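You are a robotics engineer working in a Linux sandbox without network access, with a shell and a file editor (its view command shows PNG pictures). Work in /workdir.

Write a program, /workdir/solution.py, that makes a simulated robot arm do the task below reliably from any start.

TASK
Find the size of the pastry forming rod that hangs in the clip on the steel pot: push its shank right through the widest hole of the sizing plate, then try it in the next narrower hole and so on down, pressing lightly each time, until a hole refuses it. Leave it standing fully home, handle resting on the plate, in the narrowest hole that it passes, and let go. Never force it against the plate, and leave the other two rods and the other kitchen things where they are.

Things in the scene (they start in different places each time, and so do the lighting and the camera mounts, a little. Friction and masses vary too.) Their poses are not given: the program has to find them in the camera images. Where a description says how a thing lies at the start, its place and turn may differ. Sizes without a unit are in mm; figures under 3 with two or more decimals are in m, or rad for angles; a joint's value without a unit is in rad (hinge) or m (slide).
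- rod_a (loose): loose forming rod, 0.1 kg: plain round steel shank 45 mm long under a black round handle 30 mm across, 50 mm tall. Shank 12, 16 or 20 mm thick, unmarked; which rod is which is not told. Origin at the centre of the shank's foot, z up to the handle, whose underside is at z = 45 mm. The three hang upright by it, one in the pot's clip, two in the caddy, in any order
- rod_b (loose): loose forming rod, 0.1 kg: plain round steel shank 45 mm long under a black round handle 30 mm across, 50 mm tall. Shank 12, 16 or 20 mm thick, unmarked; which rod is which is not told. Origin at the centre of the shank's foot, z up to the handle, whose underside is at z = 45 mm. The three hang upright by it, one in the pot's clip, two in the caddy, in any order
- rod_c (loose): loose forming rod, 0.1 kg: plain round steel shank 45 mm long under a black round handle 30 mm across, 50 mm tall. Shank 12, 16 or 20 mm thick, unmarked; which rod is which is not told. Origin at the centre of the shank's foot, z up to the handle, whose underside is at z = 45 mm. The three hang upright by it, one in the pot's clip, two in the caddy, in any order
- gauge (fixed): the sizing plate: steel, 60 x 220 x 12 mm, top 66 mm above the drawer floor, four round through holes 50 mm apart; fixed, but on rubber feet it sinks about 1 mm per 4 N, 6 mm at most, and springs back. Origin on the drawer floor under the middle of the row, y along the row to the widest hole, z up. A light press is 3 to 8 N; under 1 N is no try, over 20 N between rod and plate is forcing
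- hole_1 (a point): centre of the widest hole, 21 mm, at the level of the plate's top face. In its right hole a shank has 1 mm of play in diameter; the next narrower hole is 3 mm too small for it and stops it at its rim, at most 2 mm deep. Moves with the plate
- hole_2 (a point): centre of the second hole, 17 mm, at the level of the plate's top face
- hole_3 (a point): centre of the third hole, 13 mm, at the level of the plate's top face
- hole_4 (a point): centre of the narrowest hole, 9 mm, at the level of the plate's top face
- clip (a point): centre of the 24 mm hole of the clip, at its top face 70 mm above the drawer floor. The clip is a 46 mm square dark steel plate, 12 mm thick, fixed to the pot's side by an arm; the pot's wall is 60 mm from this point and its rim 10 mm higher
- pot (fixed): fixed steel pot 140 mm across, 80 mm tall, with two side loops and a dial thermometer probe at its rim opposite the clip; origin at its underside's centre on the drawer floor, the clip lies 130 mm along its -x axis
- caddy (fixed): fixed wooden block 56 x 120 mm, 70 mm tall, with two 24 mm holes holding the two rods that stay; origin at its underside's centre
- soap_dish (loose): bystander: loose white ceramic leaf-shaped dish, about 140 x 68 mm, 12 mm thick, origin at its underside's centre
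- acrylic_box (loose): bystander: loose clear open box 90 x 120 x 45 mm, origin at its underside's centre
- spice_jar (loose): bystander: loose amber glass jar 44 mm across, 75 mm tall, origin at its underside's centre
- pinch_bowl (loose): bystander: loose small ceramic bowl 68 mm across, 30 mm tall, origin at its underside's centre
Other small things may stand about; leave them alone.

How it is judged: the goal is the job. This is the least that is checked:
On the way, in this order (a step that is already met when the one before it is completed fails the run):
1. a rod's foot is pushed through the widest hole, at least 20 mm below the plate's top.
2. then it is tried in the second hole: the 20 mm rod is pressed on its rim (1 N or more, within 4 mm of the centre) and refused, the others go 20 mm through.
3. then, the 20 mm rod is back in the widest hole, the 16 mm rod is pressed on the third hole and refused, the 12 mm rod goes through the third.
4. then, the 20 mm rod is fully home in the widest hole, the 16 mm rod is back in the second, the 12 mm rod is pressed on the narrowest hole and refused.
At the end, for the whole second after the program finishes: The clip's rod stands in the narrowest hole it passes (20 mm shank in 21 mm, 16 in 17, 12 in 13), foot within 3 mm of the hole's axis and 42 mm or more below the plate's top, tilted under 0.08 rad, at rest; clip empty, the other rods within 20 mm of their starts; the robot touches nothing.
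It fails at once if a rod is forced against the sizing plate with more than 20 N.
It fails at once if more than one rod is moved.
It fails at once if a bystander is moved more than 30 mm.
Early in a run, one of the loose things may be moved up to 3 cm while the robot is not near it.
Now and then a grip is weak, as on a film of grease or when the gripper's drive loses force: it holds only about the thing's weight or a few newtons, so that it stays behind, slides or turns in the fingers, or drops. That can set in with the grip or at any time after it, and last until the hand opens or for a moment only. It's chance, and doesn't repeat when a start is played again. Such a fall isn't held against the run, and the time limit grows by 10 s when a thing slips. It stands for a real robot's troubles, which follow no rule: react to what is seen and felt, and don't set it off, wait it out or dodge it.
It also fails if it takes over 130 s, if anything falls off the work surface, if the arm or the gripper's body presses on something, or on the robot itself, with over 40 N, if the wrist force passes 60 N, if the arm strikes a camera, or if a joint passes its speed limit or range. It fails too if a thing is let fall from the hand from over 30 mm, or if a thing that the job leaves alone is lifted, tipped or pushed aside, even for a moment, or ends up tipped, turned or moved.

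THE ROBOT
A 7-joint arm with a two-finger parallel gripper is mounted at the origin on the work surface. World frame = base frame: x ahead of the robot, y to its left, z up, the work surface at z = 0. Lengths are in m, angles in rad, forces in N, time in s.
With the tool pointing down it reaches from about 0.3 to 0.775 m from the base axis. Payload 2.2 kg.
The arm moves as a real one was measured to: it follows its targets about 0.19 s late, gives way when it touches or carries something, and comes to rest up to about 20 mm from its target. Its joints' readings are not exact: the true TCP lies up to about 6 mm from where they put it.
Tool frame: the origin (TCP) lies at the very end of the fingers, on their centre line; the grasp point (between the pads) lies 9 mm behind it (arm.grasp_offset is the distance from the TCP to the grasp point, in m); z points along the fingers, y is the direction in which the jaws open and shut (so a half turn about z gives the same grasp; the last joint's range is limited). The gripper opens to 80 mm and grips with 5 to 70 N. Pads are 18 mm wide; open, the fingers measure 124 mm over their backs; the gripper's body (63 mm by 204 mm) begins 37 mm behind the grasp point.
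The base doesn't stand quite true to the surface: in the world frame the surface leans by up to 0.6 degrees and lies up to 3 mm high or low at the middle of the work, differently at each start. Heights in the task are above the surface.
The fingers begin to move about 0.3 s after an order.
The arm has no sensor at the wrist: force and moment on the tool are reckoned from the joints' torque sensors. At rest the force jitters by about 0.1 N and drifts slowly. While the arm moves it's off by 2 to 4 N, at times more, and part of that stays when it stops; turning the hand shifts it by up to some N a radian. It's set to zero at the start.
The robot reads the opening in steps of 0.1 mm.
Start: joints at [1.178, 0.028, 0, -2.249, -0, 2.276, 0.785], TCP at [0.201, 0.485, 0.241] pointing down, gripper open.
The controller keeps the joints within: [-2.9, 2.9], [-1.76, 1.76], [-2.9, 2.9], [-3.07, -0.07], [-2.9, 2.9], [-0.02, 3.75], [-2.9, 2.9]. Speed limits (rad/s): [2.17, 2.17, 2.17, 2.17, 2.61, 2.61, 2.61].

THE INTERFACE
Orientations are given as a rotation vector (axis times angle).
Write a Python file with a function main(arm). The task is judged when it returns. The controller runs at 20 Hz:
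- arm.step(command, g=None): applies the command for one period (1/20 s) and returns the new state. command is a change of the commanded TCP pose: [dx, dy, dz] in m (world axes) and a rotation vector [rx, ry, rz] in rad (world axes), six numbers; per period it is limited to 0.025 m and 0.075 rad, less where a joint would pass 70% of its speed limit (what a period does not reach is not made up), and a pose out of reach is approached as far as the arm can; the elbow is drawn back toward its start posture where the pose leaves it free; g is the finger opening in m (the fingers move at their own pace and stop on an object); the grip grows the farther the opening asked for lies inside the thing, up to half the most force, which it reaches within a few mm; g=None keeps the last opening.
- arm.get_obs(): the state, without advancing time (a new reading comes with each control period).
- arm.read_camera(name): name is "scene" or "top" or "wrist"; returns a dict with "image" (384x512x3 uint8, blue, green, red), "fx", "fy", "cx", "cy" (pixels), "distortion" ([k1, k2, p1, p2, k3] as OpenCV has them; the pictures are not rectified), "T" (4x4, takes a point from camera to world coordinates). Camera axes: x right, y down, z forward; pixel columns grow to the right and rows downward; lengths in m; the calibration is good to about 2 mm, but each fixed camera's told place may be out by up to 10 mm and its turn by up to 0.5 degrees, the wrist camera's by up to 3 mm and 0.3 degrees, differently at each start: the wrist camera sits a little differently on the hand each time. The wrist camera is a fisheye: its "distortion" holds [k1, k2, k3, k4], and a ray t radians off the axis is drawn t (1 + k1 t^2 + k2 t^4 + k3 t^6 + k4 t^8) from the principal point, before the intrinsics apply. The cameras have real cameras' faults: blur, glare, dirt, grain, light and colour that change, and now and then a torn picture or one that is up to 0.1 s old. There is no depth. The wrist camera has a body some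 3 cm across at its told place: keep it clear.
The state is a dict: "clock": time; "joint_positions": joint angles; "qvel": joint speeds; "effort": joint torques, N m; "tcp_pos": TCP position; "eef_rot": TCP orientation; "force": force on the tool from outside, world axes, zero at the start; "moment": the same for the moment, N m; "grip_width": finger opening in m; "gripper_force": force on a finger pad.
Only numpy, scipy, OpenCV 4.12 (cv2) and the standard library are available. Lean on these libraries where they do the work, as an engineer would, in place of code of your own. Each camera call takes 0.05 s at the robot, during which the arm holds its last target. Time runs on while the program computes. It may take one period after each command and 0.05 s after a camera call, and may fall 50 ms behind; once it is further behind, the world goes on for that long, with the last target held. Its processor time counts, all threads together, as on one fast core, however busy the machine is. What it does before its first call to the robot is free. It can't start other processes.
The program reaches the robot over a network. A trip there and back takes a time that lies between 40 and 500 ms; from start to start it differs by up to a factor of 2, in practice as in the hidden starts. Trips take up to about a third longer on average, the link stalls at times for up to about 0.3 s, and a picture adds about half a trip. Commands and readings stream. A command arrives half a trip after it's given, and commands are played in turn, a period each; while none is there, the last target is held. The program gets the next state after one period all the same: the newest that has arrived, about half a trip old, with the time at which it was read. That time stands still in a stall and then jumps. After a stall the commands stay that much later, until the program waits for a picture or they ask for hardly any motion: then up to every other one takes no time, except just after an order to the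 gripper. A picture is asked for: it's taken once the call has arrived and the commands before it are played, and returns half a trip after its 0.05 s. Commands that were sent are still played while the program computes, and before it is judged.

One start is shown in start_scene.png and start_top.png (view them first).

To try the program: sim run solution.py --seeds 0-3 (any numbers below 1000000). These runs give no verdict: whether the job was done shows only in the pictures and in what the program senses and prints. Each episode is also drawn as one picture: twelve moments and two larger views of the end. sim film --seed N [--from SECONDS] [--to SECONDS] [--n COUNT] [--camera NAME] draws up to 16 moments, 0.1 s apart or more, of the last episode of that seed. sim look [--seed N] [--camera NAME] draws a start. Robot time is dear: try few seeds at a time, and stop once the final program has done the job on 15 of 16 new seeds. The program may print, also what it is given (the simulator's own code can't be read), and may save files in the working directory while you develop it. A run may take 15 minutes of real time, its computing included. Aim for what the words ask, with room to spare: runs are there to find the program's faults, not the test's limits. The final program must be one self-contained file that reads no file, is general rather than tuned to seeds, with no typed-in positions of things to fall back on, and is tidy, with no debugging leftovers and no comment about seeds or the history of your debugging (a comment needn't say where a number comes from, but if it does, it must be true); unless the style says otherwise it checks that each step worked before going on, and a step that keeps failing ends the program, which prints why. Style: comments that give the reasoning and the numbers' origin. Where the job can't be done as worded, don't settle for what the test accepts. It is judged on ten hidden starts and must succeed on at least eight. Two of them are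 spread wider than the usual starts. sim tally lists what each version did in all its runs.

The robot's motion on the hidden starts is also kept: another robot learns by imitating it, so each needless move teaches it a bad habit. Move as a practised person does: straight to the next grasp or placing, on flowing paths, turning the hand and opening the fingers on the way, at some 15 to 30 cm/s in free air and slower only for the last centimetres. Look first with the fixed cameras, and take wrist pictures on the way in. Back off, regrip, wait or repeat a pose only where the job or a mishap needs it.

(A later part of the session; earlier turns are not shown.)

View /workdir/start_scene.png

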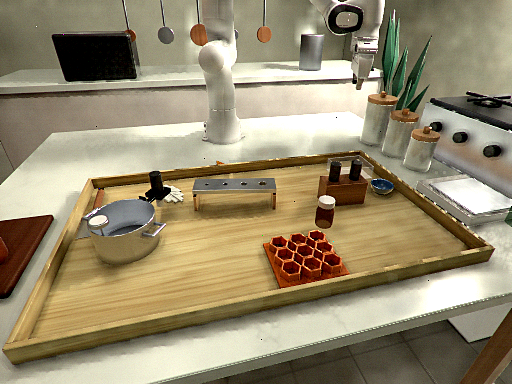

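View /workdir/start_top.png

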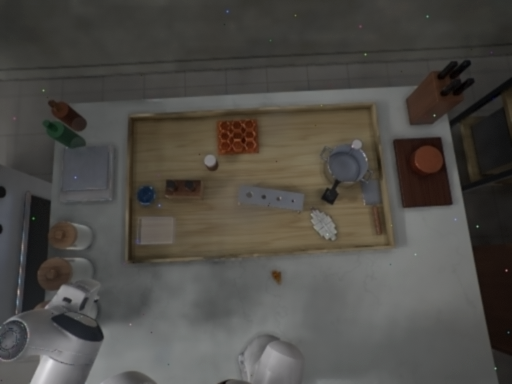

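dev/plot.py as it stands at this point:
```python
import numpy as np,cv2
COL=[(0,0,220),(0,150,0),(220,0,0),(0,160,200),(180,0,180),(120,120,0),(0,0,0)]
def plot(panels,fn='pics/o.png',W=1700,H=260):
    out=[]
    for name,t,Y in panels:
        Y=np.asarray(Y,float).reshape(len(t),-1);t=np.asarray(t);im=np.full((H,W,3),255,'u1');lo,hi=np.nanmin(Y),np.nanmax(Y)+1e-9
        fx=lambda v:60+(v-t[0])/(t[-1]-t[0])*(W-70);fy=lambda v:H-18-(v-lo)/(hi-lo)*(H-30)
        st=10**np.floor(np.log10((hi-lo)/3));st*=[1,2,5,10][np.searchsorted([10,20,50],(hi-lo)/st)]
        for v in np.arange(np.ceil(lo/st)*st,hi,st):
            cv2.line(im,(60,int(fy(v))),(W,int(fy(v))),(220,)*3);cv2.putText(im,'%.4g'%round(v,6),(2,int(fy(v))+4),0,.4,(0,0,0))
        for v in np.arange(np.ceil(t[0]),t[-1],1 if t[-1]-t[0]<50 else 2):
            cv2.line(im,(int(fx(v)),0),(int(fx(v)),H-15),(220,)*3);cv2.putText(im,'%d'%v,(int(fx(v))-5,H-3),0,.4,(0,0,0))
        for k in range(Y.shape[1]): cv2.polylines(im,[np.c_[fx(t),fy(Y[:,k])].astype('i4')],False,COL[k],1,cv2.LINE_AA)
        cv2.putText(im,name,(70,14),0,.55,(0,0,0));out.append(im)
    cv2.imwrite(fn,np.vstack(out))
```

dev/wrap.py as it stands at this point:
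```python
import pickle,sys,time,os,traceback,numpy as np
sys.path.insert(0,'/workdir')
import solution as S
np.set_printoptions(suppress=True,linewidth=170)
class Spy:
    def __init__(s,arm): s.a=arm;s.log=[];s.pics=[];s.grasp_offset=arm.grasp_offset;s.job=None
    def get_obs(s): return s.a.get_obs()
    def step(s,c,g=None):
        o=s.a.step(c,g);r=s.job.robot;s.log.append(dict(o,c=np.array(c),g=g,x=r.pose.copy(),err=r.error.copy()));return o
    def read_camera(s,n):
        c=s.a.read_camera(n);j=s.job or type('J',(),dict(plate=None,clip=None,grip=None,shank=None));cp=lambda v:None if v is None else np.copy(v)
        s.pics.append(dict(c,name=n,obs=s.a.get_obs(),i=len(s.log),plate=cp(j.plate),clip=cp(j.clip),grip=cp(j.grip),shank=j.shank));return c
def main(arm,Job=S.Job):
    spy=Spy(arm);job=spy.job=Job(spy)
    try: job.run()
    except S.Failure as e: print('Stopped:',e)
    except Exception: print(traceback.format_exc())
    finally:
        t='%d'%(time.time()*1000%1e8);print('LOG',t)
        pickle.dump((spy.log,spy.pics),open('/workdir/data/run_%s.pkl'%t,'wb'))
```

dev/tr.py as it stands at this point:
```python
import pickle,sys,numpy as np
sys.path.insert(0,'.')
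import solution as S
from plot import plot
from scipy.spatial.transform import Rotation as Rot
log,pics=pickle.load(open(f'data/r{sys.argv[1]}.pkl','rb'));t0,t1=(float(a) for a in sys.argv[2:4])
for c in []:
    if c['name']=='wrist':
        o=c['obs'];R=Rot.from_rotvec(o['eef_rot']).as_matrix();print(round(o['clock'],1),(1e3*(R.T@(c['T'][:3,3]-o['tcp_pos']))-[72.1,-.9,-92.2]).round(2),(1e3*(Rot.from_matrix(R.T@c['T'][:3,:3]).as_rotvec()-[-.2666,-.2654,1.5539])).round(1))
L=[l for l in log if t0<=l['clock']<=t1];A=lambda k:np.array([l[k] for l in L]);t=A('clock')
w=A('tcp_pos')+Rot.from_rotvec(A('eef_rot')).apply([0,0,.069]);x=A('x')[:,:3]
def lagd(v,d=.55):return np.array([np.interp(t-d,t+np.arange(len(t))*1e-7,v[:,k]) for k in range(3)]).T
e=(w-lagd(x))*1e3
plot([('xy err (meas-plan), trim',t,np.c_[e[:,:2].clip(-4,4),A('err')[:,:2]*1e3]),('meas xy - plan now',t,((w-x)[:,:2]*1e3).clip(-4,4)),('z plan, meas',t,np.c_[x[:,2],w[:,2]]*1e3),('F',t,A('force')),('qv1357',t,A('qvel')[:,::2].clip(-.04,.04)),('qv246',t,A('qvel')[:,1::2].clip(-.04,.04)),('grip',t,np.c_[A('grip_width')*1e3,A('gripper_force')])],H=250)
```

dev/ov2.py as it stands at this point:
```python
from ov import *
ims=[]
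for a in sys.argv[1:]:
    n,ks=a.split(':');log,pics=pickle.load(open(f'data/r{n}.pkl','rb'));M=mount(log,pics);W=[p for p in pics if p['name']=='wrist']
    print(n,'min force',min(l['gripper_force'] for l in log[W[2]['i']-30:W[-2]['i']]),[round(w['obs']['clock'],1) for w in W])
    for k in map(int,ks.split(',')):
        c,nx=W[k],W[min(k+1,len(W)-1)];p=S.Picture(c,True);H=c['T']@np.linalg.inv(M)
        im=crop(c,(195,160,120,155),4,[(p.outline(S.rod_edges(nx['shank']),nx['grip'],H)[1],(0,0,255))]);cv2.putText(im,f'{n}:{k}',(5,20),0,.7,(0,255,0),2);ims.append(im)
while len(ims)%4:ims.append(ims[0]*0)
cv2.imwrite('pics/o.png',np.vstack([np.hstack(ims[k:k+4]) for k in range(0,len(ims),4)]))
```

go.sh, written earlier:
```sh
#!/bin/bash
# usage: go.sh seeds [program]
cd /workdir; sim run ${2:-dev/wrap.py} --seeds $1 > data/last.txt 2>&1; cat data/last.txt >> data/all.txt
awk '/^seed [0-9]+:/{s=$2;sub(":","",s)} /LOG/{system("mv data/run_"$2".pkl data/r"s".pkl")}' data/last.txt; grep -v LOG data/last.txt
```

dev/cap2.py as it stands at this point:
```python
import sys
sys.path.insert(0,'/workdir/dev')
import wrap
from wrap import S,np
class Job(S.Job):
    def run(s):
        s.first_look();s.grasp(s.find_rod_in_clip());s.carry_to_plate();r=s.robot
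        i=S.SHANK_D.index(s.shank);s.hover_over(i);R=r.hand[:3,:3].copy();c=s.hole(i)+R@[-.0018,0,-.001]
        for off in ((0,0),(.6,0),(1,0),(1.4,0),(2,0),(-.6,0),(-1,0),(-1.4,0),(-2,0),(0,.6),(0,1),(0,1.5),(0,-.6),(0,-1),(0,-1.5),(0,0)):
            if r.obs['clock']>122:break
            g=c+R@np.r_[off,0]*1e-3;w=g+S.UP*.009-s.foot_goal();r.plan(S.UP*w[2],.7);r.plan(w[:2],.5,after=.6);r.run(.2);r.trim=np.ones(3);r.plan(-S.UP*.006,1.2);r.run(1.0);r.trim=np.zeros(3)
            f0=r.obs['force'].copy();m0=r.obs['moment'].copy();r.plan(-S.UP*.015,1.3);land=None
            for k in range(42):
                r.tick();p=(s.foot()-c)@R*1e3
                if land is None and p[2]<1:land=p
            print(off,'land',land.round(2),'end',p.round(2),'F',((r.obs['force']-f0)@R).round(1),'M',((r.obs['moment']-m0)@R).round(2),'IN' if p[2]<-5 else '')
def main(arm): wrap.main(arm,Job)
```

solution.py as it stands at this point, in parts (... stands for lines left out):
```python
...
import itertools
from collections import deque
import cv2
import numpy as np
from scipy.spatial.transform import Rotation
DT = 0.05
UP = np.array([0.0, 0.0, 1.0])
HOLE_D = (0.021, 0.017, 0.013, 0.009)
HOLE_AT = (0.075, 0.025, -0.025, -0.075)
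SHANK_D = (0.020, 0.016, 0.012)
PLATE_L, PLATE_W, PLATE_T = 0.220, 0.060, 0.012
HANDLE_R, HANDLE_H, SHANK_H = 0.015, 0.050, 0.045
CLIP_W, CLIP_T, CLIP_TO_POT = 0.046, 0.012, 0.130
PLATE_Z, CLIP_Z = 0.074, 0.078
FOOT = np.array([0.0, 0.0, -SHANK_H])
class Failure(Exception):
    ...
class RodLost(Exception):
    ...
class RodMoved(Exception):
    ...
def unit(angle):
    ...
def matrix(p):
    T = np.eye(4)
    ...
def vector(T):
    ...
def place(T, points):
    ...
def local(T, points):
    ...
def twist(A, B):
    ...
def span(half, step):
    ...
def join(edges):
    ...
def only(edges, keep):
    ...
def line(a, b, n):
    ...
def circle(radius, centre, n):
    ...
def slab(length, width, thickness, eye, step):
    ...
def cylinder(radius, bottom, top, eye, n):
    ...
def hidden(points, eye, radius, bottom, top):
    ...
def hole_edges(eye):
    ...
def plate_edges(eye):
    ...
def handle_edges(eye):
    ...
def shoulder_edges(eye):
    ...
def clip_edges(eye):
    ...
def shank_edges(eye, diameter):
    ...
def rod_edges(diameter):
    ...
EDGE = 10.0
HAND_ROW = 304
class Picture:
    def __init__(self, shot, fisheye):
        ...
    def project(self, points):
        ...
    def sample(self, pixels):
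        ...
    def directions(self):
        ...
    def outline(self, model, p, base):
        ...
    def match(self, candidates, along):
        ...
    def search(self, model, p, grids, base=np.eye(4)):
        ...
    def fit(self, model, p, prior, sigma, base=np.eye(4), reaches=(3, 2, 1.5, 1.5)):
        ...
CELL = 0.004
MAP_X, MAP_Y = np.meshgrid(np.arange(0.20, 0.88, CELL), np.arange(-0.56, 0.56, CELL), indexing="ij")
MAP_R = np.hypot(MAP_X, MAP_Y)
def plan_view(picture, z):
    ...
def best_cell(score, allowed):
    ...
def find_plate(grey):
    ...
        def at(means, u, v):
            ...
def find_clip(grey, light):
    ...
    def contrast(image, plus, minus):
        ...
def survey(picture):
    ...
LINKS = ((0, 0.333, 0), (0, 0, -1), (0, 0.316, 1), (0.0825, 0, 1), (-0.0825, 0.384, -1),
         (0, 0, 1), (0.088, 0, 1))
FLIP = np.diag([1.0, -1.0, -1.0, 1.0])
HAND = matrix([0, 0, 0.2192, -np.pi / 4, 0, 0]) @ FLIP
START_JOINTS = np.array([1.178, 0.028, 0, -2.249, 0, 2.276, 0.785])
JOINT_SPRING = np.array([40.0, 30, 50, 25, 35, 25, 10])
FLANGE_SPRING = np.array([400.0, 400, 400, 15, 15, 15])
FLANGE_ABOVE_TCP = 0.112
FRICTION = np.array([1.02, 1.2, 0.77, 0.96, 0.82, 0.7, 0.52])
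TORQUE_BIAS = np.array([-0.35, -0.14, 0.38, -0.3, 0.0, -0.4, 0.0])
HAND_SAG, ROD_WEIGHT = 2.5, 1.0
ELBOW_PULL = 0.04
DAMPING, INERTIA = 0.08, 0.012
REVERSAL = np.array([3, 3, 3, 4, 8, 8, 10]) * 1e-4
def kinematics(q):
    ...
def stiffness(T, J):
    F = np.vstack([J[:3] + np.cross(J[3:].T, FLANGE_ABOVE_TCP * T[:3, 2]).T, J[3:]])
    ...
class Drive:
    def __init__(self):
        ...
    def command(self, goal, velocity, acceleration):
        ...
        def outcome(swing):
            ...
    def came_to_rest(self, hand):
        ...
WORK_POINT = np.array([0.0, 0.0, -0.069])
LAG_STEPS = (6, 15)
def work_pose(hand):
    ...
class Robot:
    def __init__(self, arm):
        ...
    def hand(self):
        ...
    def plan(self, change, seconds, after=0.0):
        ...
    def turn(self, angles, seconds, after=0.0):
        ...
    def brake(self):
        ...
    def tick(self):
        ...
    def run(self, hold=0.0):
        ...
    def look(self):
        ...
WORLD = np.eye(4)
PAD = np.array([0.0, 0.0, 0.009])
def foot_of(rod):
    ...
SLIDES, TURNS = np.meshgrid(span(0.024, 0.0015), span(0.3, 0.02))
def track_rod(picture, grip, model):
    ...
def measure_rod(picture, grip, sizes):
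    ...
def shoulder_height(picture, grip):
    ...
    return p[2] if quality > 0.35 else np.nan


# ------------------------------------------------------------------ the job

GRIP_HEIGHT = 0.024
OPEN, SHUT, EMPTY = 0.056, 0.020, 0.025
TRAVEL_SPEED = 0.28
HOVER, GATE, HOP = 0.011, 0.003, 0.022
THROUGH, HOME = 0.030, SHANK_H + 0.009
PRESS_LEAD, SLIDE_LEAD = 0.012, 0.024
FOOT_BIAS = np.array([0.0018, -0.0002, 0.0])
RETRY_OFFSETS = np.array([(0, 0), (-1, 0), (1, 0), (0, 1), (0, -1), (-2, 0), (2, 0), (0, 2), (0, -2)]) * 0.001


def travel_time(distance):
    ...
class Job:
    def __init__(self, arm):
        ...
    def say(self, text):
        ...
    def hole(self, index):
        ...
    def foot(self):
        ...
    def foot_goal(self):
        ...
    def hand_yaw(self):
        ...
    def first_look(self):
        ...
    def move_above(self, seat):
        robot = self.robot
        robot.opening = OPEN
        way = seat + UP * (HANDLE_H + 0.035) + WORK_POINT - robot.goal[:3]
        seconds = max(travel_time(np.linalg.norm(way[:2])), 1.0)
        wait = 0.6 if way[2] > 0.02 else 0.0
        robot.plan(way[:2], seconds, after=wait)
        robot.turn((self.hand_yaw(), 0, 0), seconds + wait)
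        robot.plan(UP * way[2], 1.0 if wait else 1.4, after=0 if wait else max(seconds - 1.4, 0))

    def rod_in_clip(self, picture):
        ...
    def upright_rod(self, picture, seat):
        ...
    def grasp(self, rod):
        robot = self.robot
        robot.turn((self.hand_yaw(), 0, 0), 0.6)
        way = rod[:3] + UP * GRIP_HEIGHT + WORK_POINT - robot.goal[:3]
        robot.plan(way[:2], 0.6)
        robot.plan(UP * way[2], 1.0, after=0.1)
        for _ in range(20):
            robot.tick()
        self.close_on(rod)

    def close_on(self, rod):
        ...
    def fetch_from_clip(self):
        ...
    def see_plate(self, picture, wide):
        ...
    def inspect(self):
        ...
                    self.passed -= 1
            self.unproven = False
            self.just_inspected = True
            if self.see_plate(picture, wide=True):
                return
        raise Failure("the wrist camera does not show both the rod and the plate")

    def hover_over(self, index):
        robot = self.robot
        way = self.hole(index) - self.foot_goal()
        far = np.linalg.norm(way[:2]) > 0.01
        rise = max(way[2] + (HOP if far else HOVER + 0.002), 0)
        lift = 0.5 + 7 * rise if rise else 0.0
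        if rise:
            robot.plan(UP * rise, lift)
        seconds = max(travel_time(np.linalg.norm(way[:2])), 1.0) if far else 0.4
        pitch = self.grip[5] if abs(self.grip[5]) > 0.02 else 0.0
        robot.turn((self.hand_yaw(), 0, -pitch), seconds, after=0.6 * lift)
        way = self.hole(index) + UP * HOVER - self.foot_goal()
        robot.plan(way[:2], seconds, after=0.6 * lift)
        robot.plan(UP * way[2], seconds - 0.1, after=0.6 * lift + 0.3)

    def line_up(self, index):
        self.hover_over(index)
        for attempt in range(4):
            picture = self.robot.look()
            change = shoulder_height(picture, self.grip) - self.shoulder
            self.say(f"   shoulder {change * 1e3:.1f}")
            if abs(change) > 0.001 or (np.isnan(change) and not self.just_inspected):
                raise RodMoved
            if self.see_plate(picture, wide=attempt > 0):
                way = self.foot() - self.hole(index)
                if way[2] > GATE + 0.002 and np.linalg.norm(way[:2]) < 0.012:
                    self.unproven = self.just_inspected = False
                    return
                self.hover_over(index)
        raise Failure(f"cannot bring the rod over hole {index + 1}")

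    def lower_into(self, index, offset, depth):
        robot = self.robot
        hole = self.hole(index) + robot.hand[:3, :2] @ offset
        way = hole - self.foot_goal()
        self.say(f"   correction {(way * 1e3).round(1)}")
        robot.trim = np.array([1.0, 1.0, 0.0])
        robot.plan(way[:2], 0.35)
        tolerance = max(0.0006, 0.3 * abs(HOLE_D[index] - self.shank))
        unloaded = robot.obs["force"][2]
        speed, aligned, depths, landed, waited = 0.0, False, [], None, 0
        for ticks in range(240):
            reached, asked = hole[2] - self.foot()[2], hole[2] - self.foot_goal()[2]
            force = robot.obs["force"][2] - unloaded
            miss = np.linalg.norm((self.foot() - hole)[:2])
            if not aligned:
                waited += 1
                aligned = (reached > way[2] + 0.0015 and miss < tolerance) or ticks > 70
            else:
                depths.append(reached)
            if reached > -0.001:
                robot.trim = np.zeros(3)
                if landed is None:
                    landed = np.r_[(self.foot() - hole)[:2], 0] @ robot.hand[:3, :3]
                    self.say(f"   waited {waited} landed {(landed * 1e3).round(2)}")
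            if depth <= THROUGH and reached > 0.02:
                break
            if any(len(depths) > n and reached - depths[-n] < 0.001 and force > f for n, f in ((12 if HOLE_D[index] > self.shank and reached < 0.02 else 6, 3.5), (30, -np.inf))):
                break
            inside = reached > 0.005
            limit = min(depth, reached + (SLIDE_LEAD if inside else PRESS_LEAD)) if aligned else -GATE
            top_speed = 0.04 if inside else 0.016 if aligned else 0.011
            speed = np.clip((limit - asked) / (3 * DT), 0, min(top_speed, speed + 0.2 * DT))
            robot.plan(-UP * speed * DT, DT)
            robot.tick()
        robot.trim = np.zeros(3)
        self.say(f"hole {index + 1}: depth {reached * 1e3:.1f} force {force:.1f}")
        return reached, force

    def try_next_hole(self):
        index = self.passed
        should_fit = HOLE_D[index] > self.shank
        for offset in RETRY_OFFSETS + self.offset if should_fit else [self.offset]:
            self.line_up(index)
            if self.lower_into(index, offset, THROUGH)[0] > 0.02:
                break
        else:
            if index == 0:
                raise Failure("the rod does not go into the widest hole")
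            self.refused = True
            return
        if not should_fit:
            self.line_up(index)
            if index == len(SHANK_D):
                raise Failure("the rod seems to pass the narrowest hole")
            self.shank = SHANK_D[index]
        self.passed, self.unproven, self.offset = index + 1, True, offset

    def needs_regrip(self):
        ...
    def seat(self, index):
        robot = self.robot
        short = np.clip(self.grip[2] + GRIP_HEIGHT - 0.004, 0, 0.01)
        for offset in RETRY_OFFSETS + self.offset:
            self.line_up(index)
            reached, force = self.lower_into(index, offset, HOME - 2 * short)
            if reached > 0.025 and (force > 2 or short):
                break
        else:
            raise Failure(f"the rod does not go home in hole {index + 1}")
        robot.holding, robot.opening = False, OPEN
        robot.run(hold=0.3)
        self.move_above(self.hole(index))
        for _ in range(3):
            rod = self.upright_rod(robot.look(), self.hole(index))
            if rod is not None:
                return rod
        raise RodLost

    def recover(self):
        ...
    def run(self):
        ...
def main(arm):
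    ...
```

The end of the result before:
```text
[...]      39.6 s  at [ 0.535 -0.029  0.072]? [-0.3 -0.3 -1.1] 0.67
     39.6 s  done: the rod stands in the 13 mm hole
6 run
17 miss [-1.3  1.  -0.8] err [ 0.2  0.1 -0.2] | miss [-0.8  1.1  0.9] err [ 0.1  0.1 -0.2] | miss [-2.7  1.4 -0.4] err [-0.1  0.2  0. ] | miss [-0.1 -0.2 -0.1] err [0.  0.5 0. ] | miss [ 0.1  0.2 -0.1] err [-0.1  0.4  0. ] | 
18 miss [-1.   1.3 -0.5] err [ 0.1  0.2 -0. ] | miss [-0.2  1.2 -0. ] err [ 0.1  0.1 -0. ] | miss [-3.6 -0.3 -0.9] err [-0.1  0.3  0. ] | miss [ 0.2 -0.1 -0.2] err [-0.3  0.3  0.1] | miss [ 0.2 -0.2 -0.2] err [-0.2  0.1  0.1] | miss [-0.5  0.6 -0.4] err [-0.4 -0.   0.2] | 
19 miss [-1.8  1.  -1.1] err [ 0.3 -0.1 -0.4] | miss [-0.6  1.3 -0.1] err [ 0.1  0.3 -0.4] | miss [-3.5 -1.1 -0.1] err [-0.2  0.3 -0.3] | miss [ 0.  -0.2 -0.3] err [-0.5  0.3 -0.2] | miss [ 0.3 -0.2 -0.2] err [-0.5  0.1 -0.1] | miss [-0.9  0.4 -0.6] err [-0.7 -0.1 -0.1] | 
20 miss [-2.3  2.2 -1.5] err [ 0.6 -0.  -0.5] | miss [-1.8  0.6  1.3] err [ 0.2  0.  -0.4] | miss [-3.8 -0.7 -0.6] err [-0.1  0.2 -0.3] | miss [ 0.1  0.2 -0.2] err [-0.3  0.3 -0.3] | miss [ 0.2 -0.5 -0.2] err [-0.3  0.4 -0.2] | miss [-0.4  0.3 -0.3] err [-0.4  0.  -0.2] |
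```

```bash
cd /workdir; cat > dev/sp.py <<'E'
import pickle,sys,numpy as np
from plot import plot
log,pics=pickle.load(open(f'data/r{sys.argv[1]}.pkl','rb'));A=lambda k:np.array([l[k] for l in log]);t=A('clock');m=np.r_[True,np.diff(t)>.02];t=t[m];p=A('tcp_pos')[m]
plot([('xy',t,p[:,:2]),('z',t,p[:,2]),('speed',t[1:],np.linalg.norm(np.diff(p,axis=0),axis=1)/np.diff(t)),('F',t,A('force')[m]),('grip',t,np.c_[A('grip_width')*1e3,A('gripper_force')][m])],H=280)
E
python3 dev/sp.py 22; ls -t pics/film*_22.png | head -1; cp $(ls -t pics/film*_22.png | head -1) pics/o2.png
```

View /workdir/pics/o.png

View /workdir/pics/o2.png

```text
pics/film_59_22.png
```

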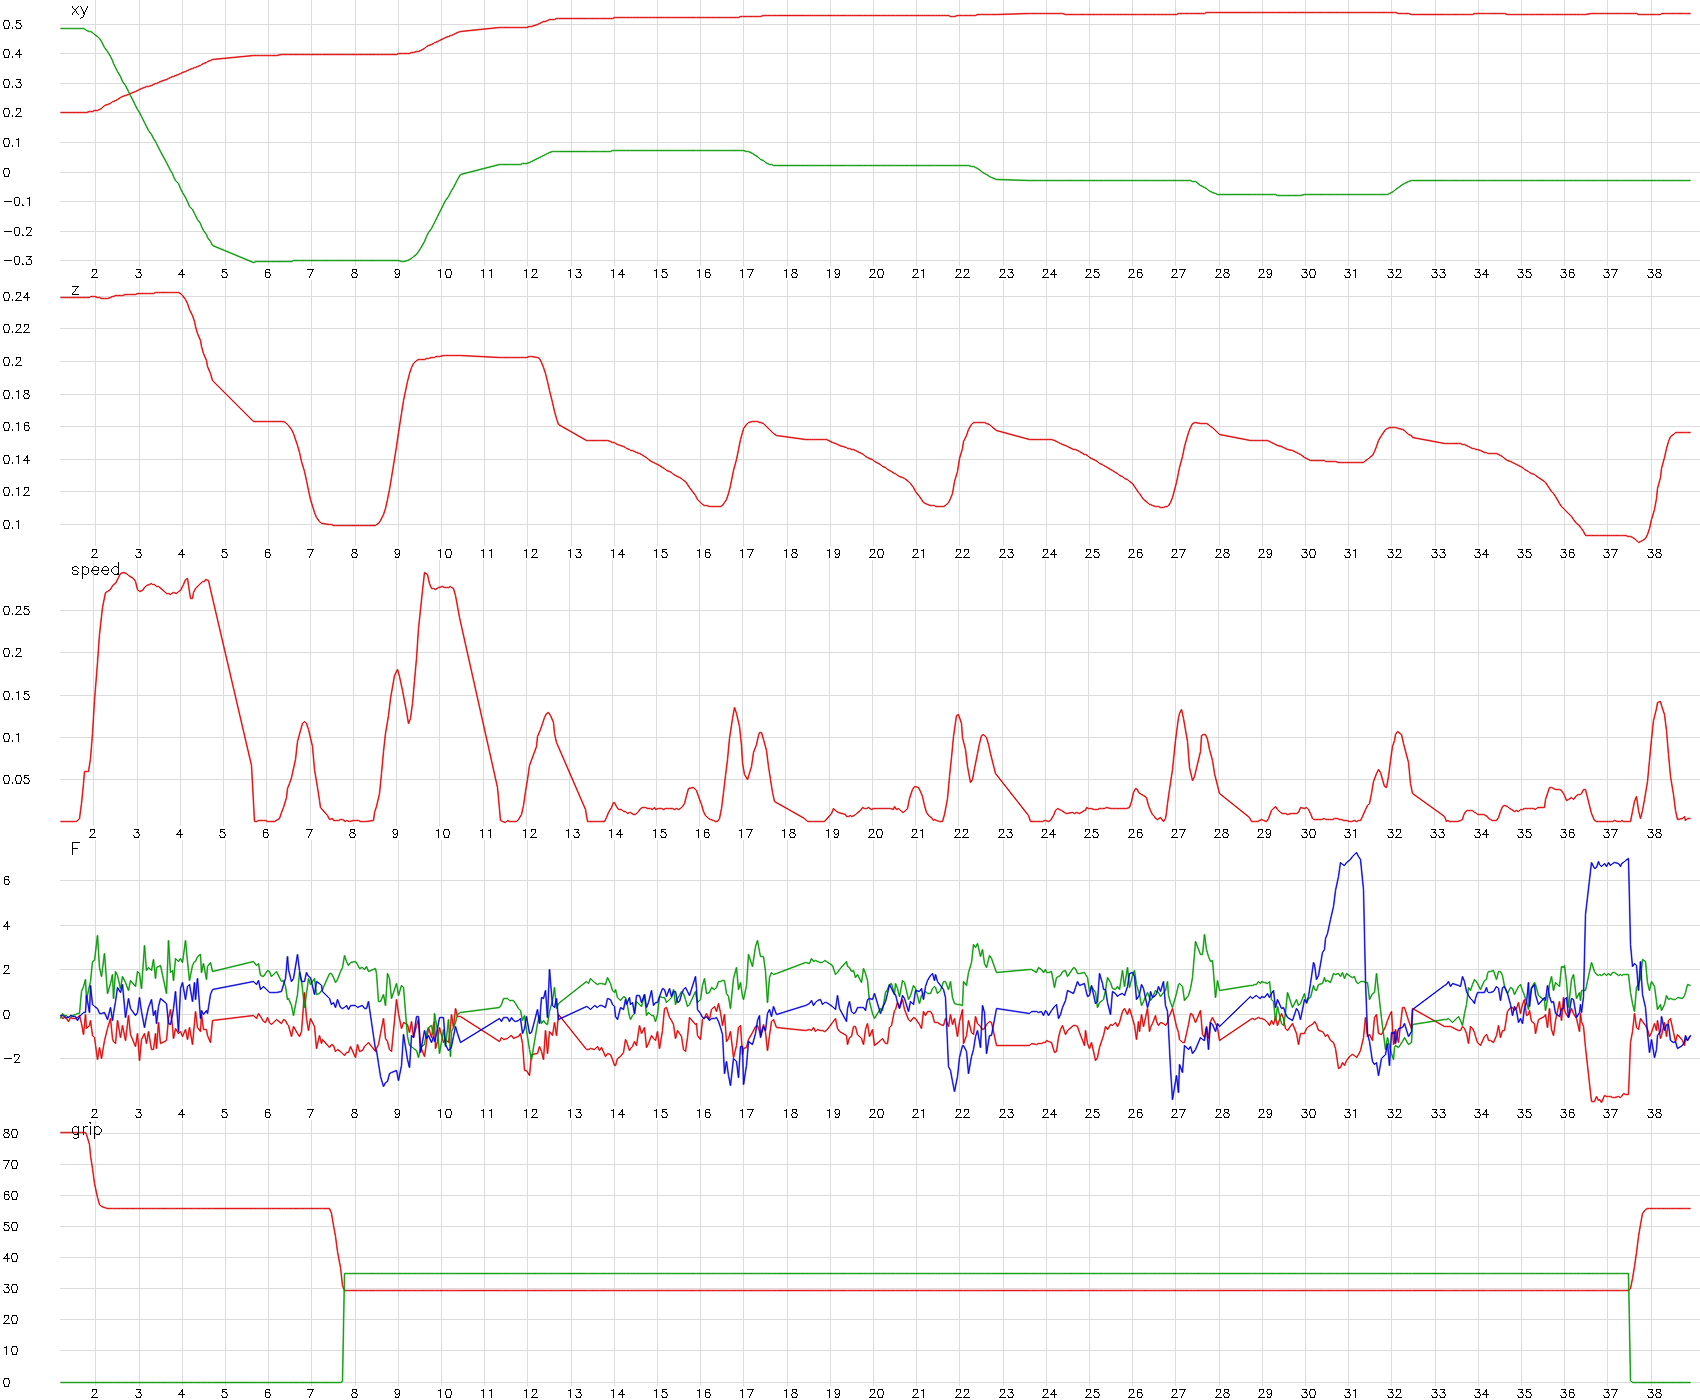

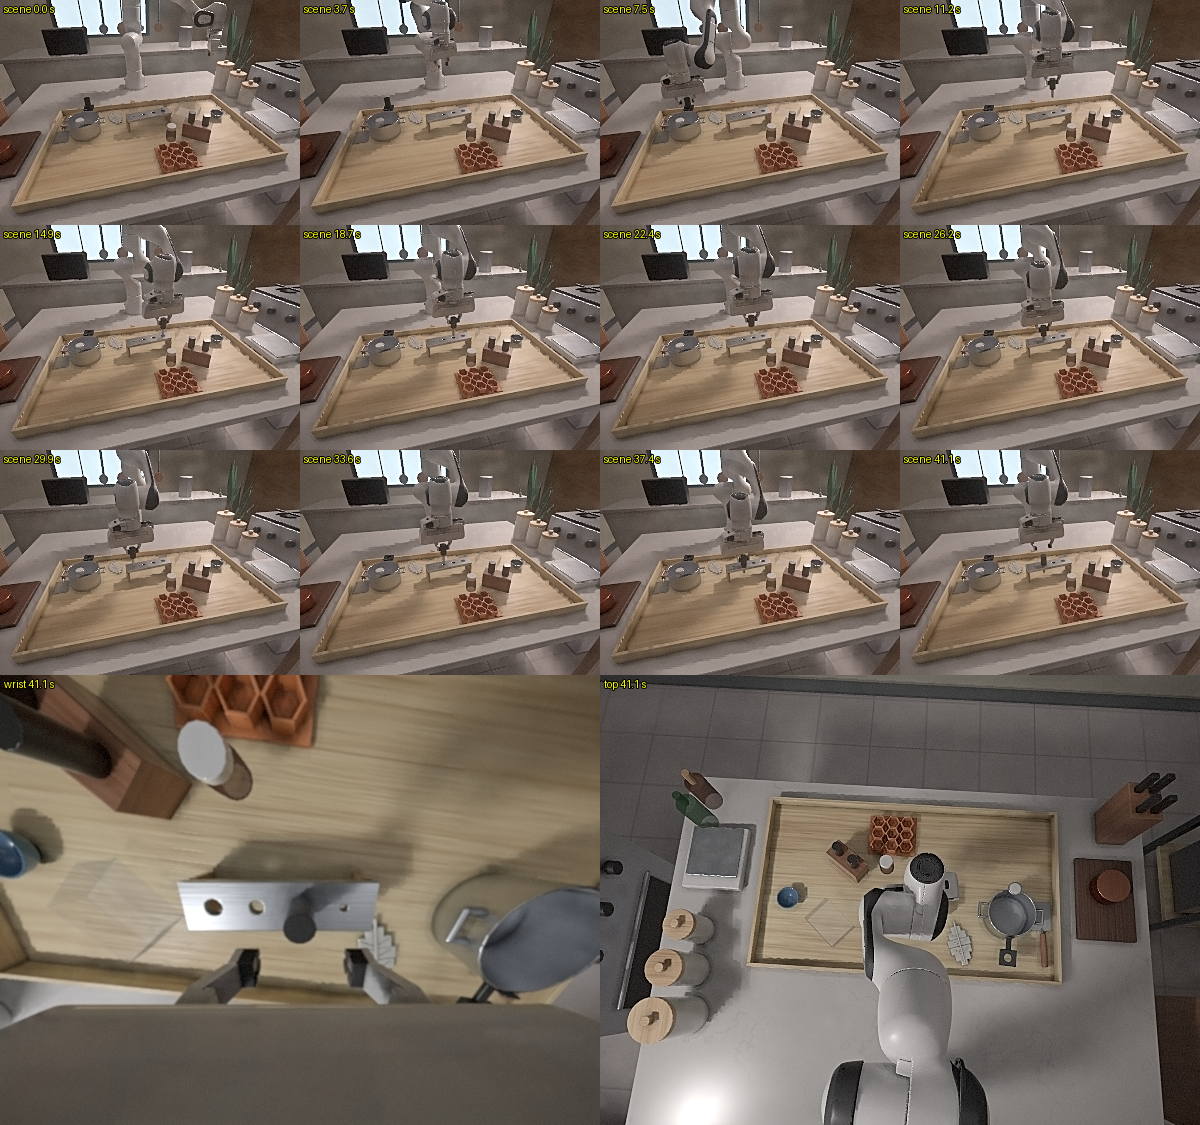

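```bash
cd /workdir; python3 - <<'E'
s=open('solution.py').read()
def rep(a,b):
    global s
    assert s.count(a)==1,a
    s=s.replace(a,b)
rep("THROUGH, HOME = 0.030,","THROUGH, HOME = 0.035,")
rep("if depth <= THROUGH and reached > 0.02:","if depth <= THROUGH and reached > 0.02 and speed < 0.01:")
rep("        robot.trim = np.zeros(3)\n        self.say(f\"hole","        robot.brake()\n        self.say(f\"hole")
rep("for _ in range(20):\n            robot.tick()","for _ in range(15):\n            robot.tick()")
rep("        robot.run(hold=0.3)\n","        robot.plan(UP * 0.7 * (self.foot() - self.foot_goal())[2], 0.35)\n        robot.run()\n")
rep('''        robot.plan(way[:2], seconds, after=wait)
''','''        straight = np.linspace(robot.goal[:2], robot.goal[:2] + way[:2], 21)
        bow = KEEP_OUT - np.linalg.norm(straight[5:-5], axis=1).min()
        if bow > 0:
            outward = bow * straight[10] / np.linalg.norm(straight[10])
            robot.plan(outward, seconds / 2, after=wait)
            robot.plan(-outward, seconds / 2, after=wait + seconds / 2)
        robot.plan(way[:2], seconds, after=wait)
''')
rep("TRAVEL_SPEED = 0.28","TRAVEL_SPEED = 0.28\nKEEP_OUT = 0.34")
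open('solution.py','w').write(s)
E
cat > dev/inj.py <<'E'
import sys,os,json
sys.path.insert(0,'/workdir/dev')
import wrap
from wrap import S,np
PLAN=json.load(open('/workdir/dev/inj.json'))
class Job(S.Job):
    """Forces a slip: (method, its nth call, ticks after its start, ticks open)."""
    def __init__(s,arm):
        super().__init__(arm);s.todo=None;s.n={};s.timers=[];step=arm.step
        def hacked(c,g=None):
            for t in s.timers:
                t[0]-=1
                if -t[1]<t[0]<=0:g=t[2]
            return step(c,g)
        arm.step=hacked
        for name in ('inspect','hover_over','lower_into'):
            def w(*a,f=getattr(s,name),name=name):
                s.n[name]=s.n.get(name,0)+1
                for m,k,after,n,g in PLAN:
                    if m==name and k==s.n[name]:s.timers.append([after,n,g]);print('INJECT',m,k,after,n)
                return f(*a)
            setattr(s,name,w)
def main(arm): wrap.main(arm,Job)
E
echo '[["inspect",1,1,12,0.034],["hover_over",2,1,12,0.034],["lower_into",3,32,3,0.0305]]' > dev/inj.json;  dev/go.sh 22-23 dev/inj.py | grep -v -e ' plate ' -e printed -e correction
```

```text
seed 22: ran (71.58 s, 0.67 s of it while the program computed)
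  peaks (forces smoothed over 0.04 s; joint_speed as a share of its limit): {'wrist_N': 5.92, 'joint_speed': 0.38}
      5.6 s  clip [ 0.3972 -0.2999  0.0754 -0.0626 -0.0018  0.0001] 0.76 rod [ 0.0001  0.0002 -0.    ] 0.70
      7.5 s  grip [-0.0007 -0.0003 -0.0244  0.     -0.0026  0.0019] 0.030324
    INJECT inspect 1 1 12
      9.0 s  the rod has left the fingers
     11.3 s  clip [ 0.3967 -0.3007  0.075  -0.0352 -0.0012 -0.0004] 0.71 rod [-0.0002 -0.0002 -0.    ] 0.76
     13.2 s  grip [-0.0007 -0.0002 -0.0246  0.     -0.0018  0.002 ] 0.029298
     14.2 s  the rod has left the fingers
     16.5 s  clip [ 0.3968 -0.3009  0.0747 -0.0322 -0.0006 -0.0008] 0.67 rod [-0.0001 -0.0002 -0.    ] 0.76
     18.3 s  grip [-0.0007 -0.0001 -0.0244  0.     -0.0017  0.0016] 0.029298
     21.8 s  shank 0.012 0.69 grip [-0.0006 -0.0012 -0.0237  0.     -0.0118 -0.0001] None
     24.1 s     shoulder 0.1
     25.4 s     waited 15 landed [-0.27 -0.04  0.  ]
     26.6 s  hole 1: depth 22.0 force 0.1
    INJECT hover_over 2 1 12
     28.2 s  the rod has left the fingers
     30.7 s  at [0.523 0.071 0.072]? [-1.4 -1.5 -0.8] 0.65
     32.5 s  grip [-0.0008  0.     -0.0251  0.     -0.0008  0.0004] 0.029640000000000003
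     35.0 s  shank 0.012 0.68 grip [-0.0024 -0.0007 -0.0257  0.     -0.0005 -0.0017] None
     37.2 s     shoulder 0.1
     38.6 s     waited 14 landed [-0.21  0.07 -0.  ]
     39.7 s  hole 2: depth 21.8 force -1.7
     42.4 s     shoulder 0.2
    INJECT lower_into 3 32 3
     43.9 s     waited 16 landed [-0.39  0.08 -0.  ]
     44.9 s  the rod has left the fingers
     47.4 s  at [ 0.535 -0.029  0.072]? [ 0.6 -0.7 -0.7] 0.69
     49.2 s  grip [-0.001  -0.0012 -0.0251  0.     -0.0033  0.0011] 0.029412
     51.8 s  shank 0.012 0.36 grip [-0.0017  0.     -0.0248 -0.      0.0085  0.0007] None
     54.0 s     shoulder 0.1
     55.4 s     waited 15 landed [-0.13  0.22 -0.  ]
     56.6 s  hole 3: depth 20.6 force 0.6
     59.1 s     shoulder 0.1
     60.9 s     waited 14 landed [ 0.71 -0.11 -0.  ]
     61.0 s  hole 4: depth -0.7 force 3.7
     63.4 s     shoulder 0.1
     65.0 s     waited 17 landed [ 0.27  0.06 -0.  ]
     67.2 s  hole 3: depth 46.0 force 6.9
     70.0 s  at [ 0.535 -0.029  0.072]? [-0.  -0.4 -1.1] 0.62
     70.0 s  done: the rod stands in the 13 mm hole
seed 23: ran (27.77 s, 0.19 s of it while the program computed)
  peaks (forces smoothed over 0.04 s; joint_speed as a share of its limit): {'wrist_N': 11.28, 'joint_speed': 0.3}
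      5.3 s  clip [ 0.5735 -0.0993  0.0824 -0.415  -0.0017 -0.0006] 0.77 rod [-0.0001  0.0002 -0.    ] 0.75
      7.3 s  grip [ 0.0012 -0.0002 -0.0239  0.     -0.0048 -0.    ] 0.029298
    INJECT inspect 1 1 12
      9.0 s  the rod has left the fingers
     11.5 s  clip [ 0.5725 -0.1004  0.0815 -0.3453 -0.0011 -0.0008] 0.58 rod [-0.     -0.0002  0.    ] 0.75
     13.5 s  grip [ 0.0014 -0.0006 -0.0249  0.     -0.0024  0.001 ] 0.029640000000000003
     16.6 s  shank 0.02 0.54 grip [ 0.001  -0.0006 -0.0243 -0.      0.0033  0.0008] None
     19.0 s     shoulder -0.1
     20.6 s     waited 17 landed [-0.04  0.28 -0.  ]
     21.5 s  hole 1: depth 5.5 force 7.5
    INJECT hover_over 2 1 12
     23.6 s     shoulder nan
     23.7 s  the rod has left the fingers
     26.2 s  at [0.511 0.062 0.081]? [-3.9 -4.7  0. ] 0.13
     26.2 s  at [0.511 0.062 0.126]? [ 1.8 -0.6  0. ] 0.13
     26.2 s  at [0.496 0.015 0.081]? [-2.  -7.3  0.1] 0.13
     26.2 s  at [0.496 0.015 0.126]? [ 1.6 -2.7  0.1] 0.24
    Stopped: the rod has fallen
seed 22 drawn, picture: /workdir/pics/film_61_22.png
seed 23 drawn, picture: /workdir/pics/film_61_23.png
2 run
```

```bash
cd /workdir; python3 dev/tr.py 22 12 16; cp pics/o.png pics/o3.png; python3 dev/ov2.py 23:3,4,5,6; cp pics/o.png pics/o2.png; python3 dev/tr.py 23 16 24; grep plate data/last.txt | tail -4
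```

View /workdir/pics/o.png

View /workdir/pics/o2.png

```bash
cd /workdir; python3 -c "
import pickle
log,p=pickle.load(open('data/r22.pkl','rb'))
for l in log:
    if 12.9<l['clock']<14.4: print(round(l['clock'],2),round(l['tcp_pos'][2],4),round(l['grip_width'],4),round(l['gripper_force'],1),l['g'],l['force'].round(1))"
```

```text
23 min force 0.0 [0.5, 5.3, 11.5, 16.6, 19.0, 23.6, 26.2]
     59.1 s     plate [ 0.53   -0.0046  0.0694  1.702  -0.0008  0.0106] 0.94
     63.4 s     plate [ 0.5315 -0.0045  0.0715  1.7023 -0.0005  0.0109] 0.88
     16.6 s     plate [ 0.4875 -0.0104  0.0802  1.2678  0.0013  0.0065] 0.94
     19.0 s     plate [ 0.4887 -0.0092  0.0812  1.2623  0.0001  0.005 ] 0.83
```

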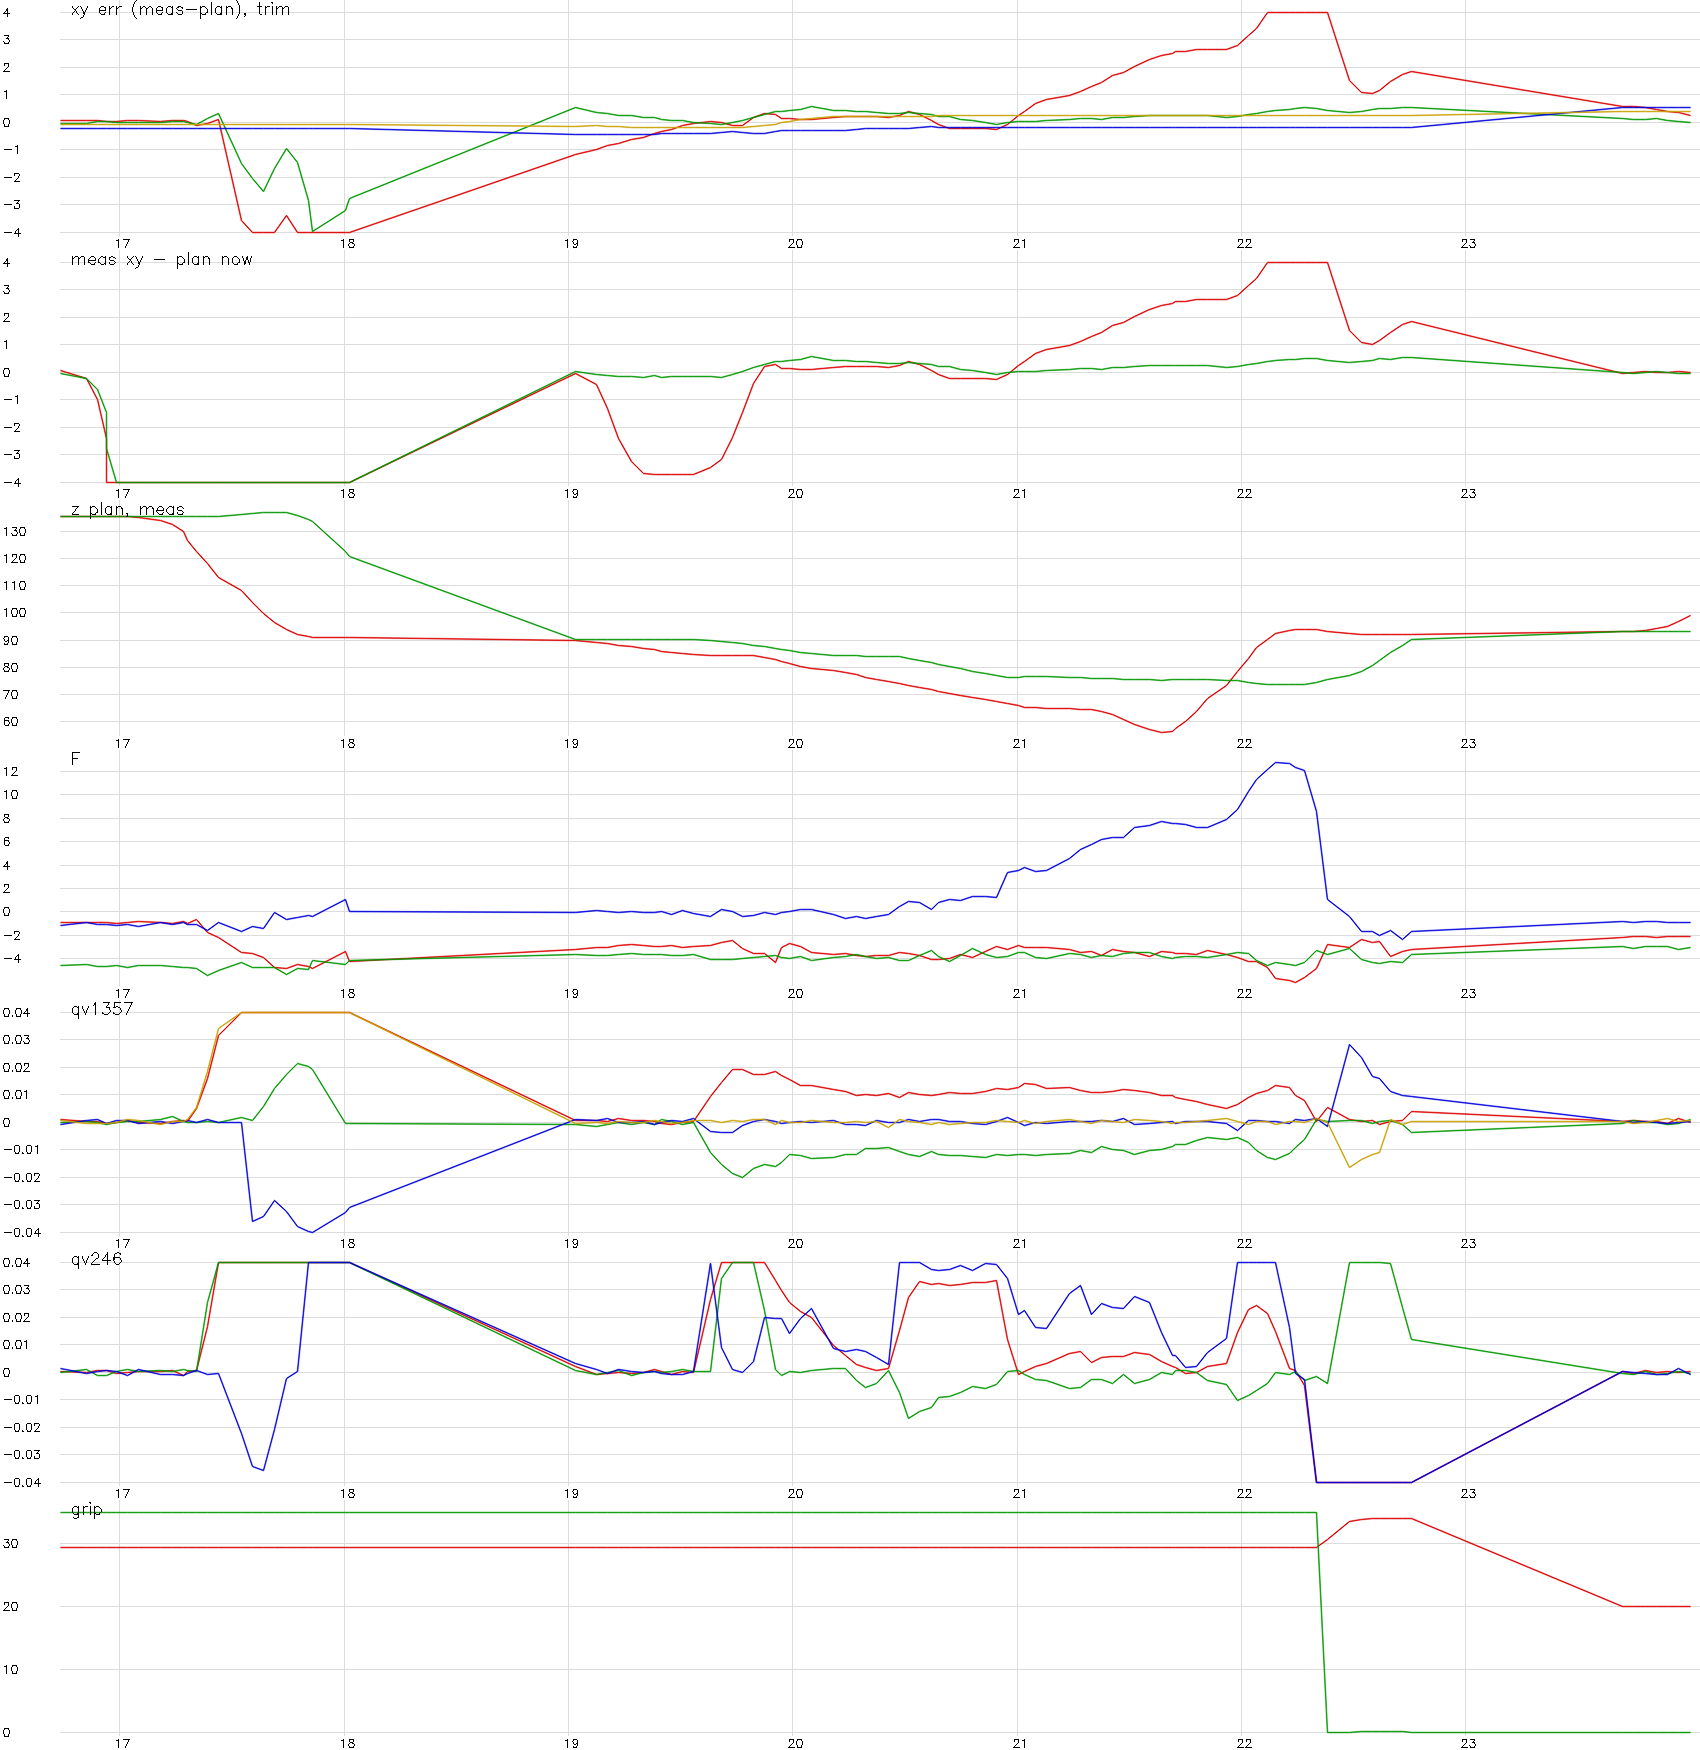

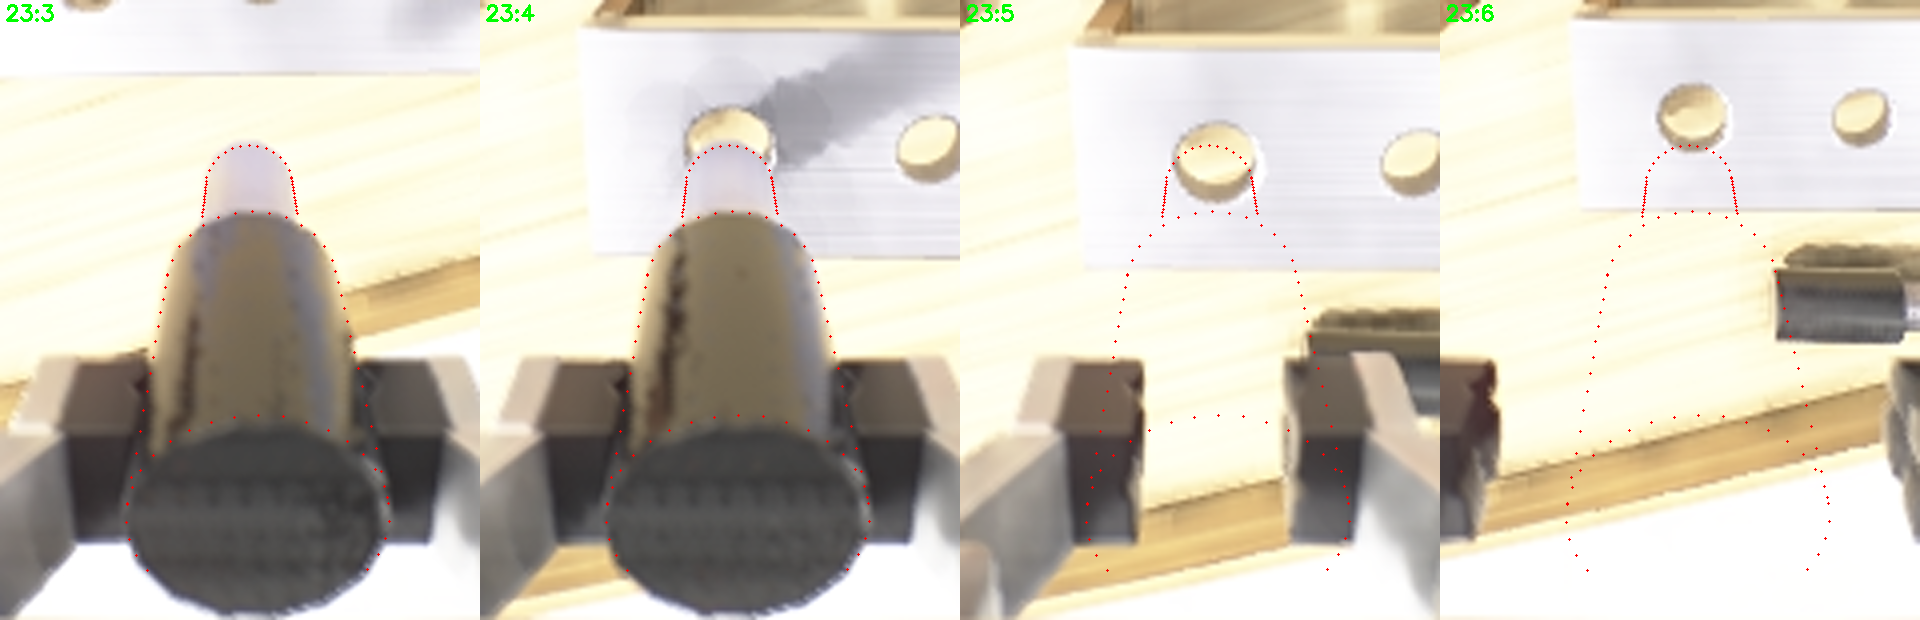

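```text
12.95 0.0996 0.0505 0.0 0.02 [-1.6  2.1  1.5]
13.0 0.0996 0.0459 0.0 0.02 [-1.4  1.8  1.4]
13.05 0.0997 0.0412 0.0 0.02 [-1.6  1.6  1.2]
13.07 0.0997 0.0394 0.0 0.02 [-1.5  1.7  1.2]
13.1 0.0997 0.0361 0.0 0.02 [-1.7  1.9  1.2]
13.15 0.0996 0.0311 0.0 0.02 [-1.8  1.9  1.2]
13.24 0.0996 0.0293 34.9 0.02 [-2.4  1.9  1.7]
13.29 0.0996 0.0293 34.9 0.02 [-2.5  2.3  1.9]
13.33 0.0995 0.0293 34.9 0.02 [-2.6  2.4  1.9]
13.34 0.0995 0.0293 34.9 0.02 [-2.6  2.4  1.9]
13.39 0.0996 0.0296 11.0 0.02 [-2.2  2.6  1. ]
13.44 0.0996 0.0299 3.9 0.02 [-2.2  2.6  1.1]
13.53 0.0996 0.0299 3.3 0.02 [-2.2  2.3  1.1]
13.58 0.0996 0.0299 3.3 0.02 [-2.3  2.4  1.1]
13.6 0.0996 0.0299 3.3 0.02 [-2.2  2.2  1.1]
13.64 0.0996 0.0299 3.3 0.02 [-2.2  2.3  1.3]
13.69 0.0996 0.0299 3.3 0.02 [-2.3  2.3  1.1]
13.78 0.0996 0.0299 3.3 0.02 [-2.2  2.7  0.7]
13.83 0.0998 0.0299 3.3 0.02 [-2.7  3.   0.3]
13.89 0.1008 0.0299 3.3 0.02 [-1.6  2.2 -0.5]
13.94 0.1024 0.0299 3.3 0.02 [-1.1  1.6 -1. ]
13.99 0.1051 0.0299 3.3 0.02 [-1.   1.5 -2.1]
14.02 0.1068 0.0299 3.3 0.02 [-1.5  1.  -2.3]
14.07 0.1112 0.0299 3.3 0.02 [-0.5  0.1 -2.1]
14.12 0.1167 0.0299 3.3 0.02 [-0.1  0.9 -2.5]
14.18 0.1256 0.0295 3.3 0.02 [-1.2  1.6 -2.9]
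14.23 0.1335 0.0243 0.0 0.02 [ 0.1  1.  -1.3]
14.28 0.1408 0.0218 0.0 0.056 [-1.6  0.8 -1.7]
14.32 0.1499 0.0206 0.0 0.056 [-1.6  0.6 -1.1]
14.38 0.1589 0.0202 0.0 0.056 [-1.1  0.5 -1.4]
```

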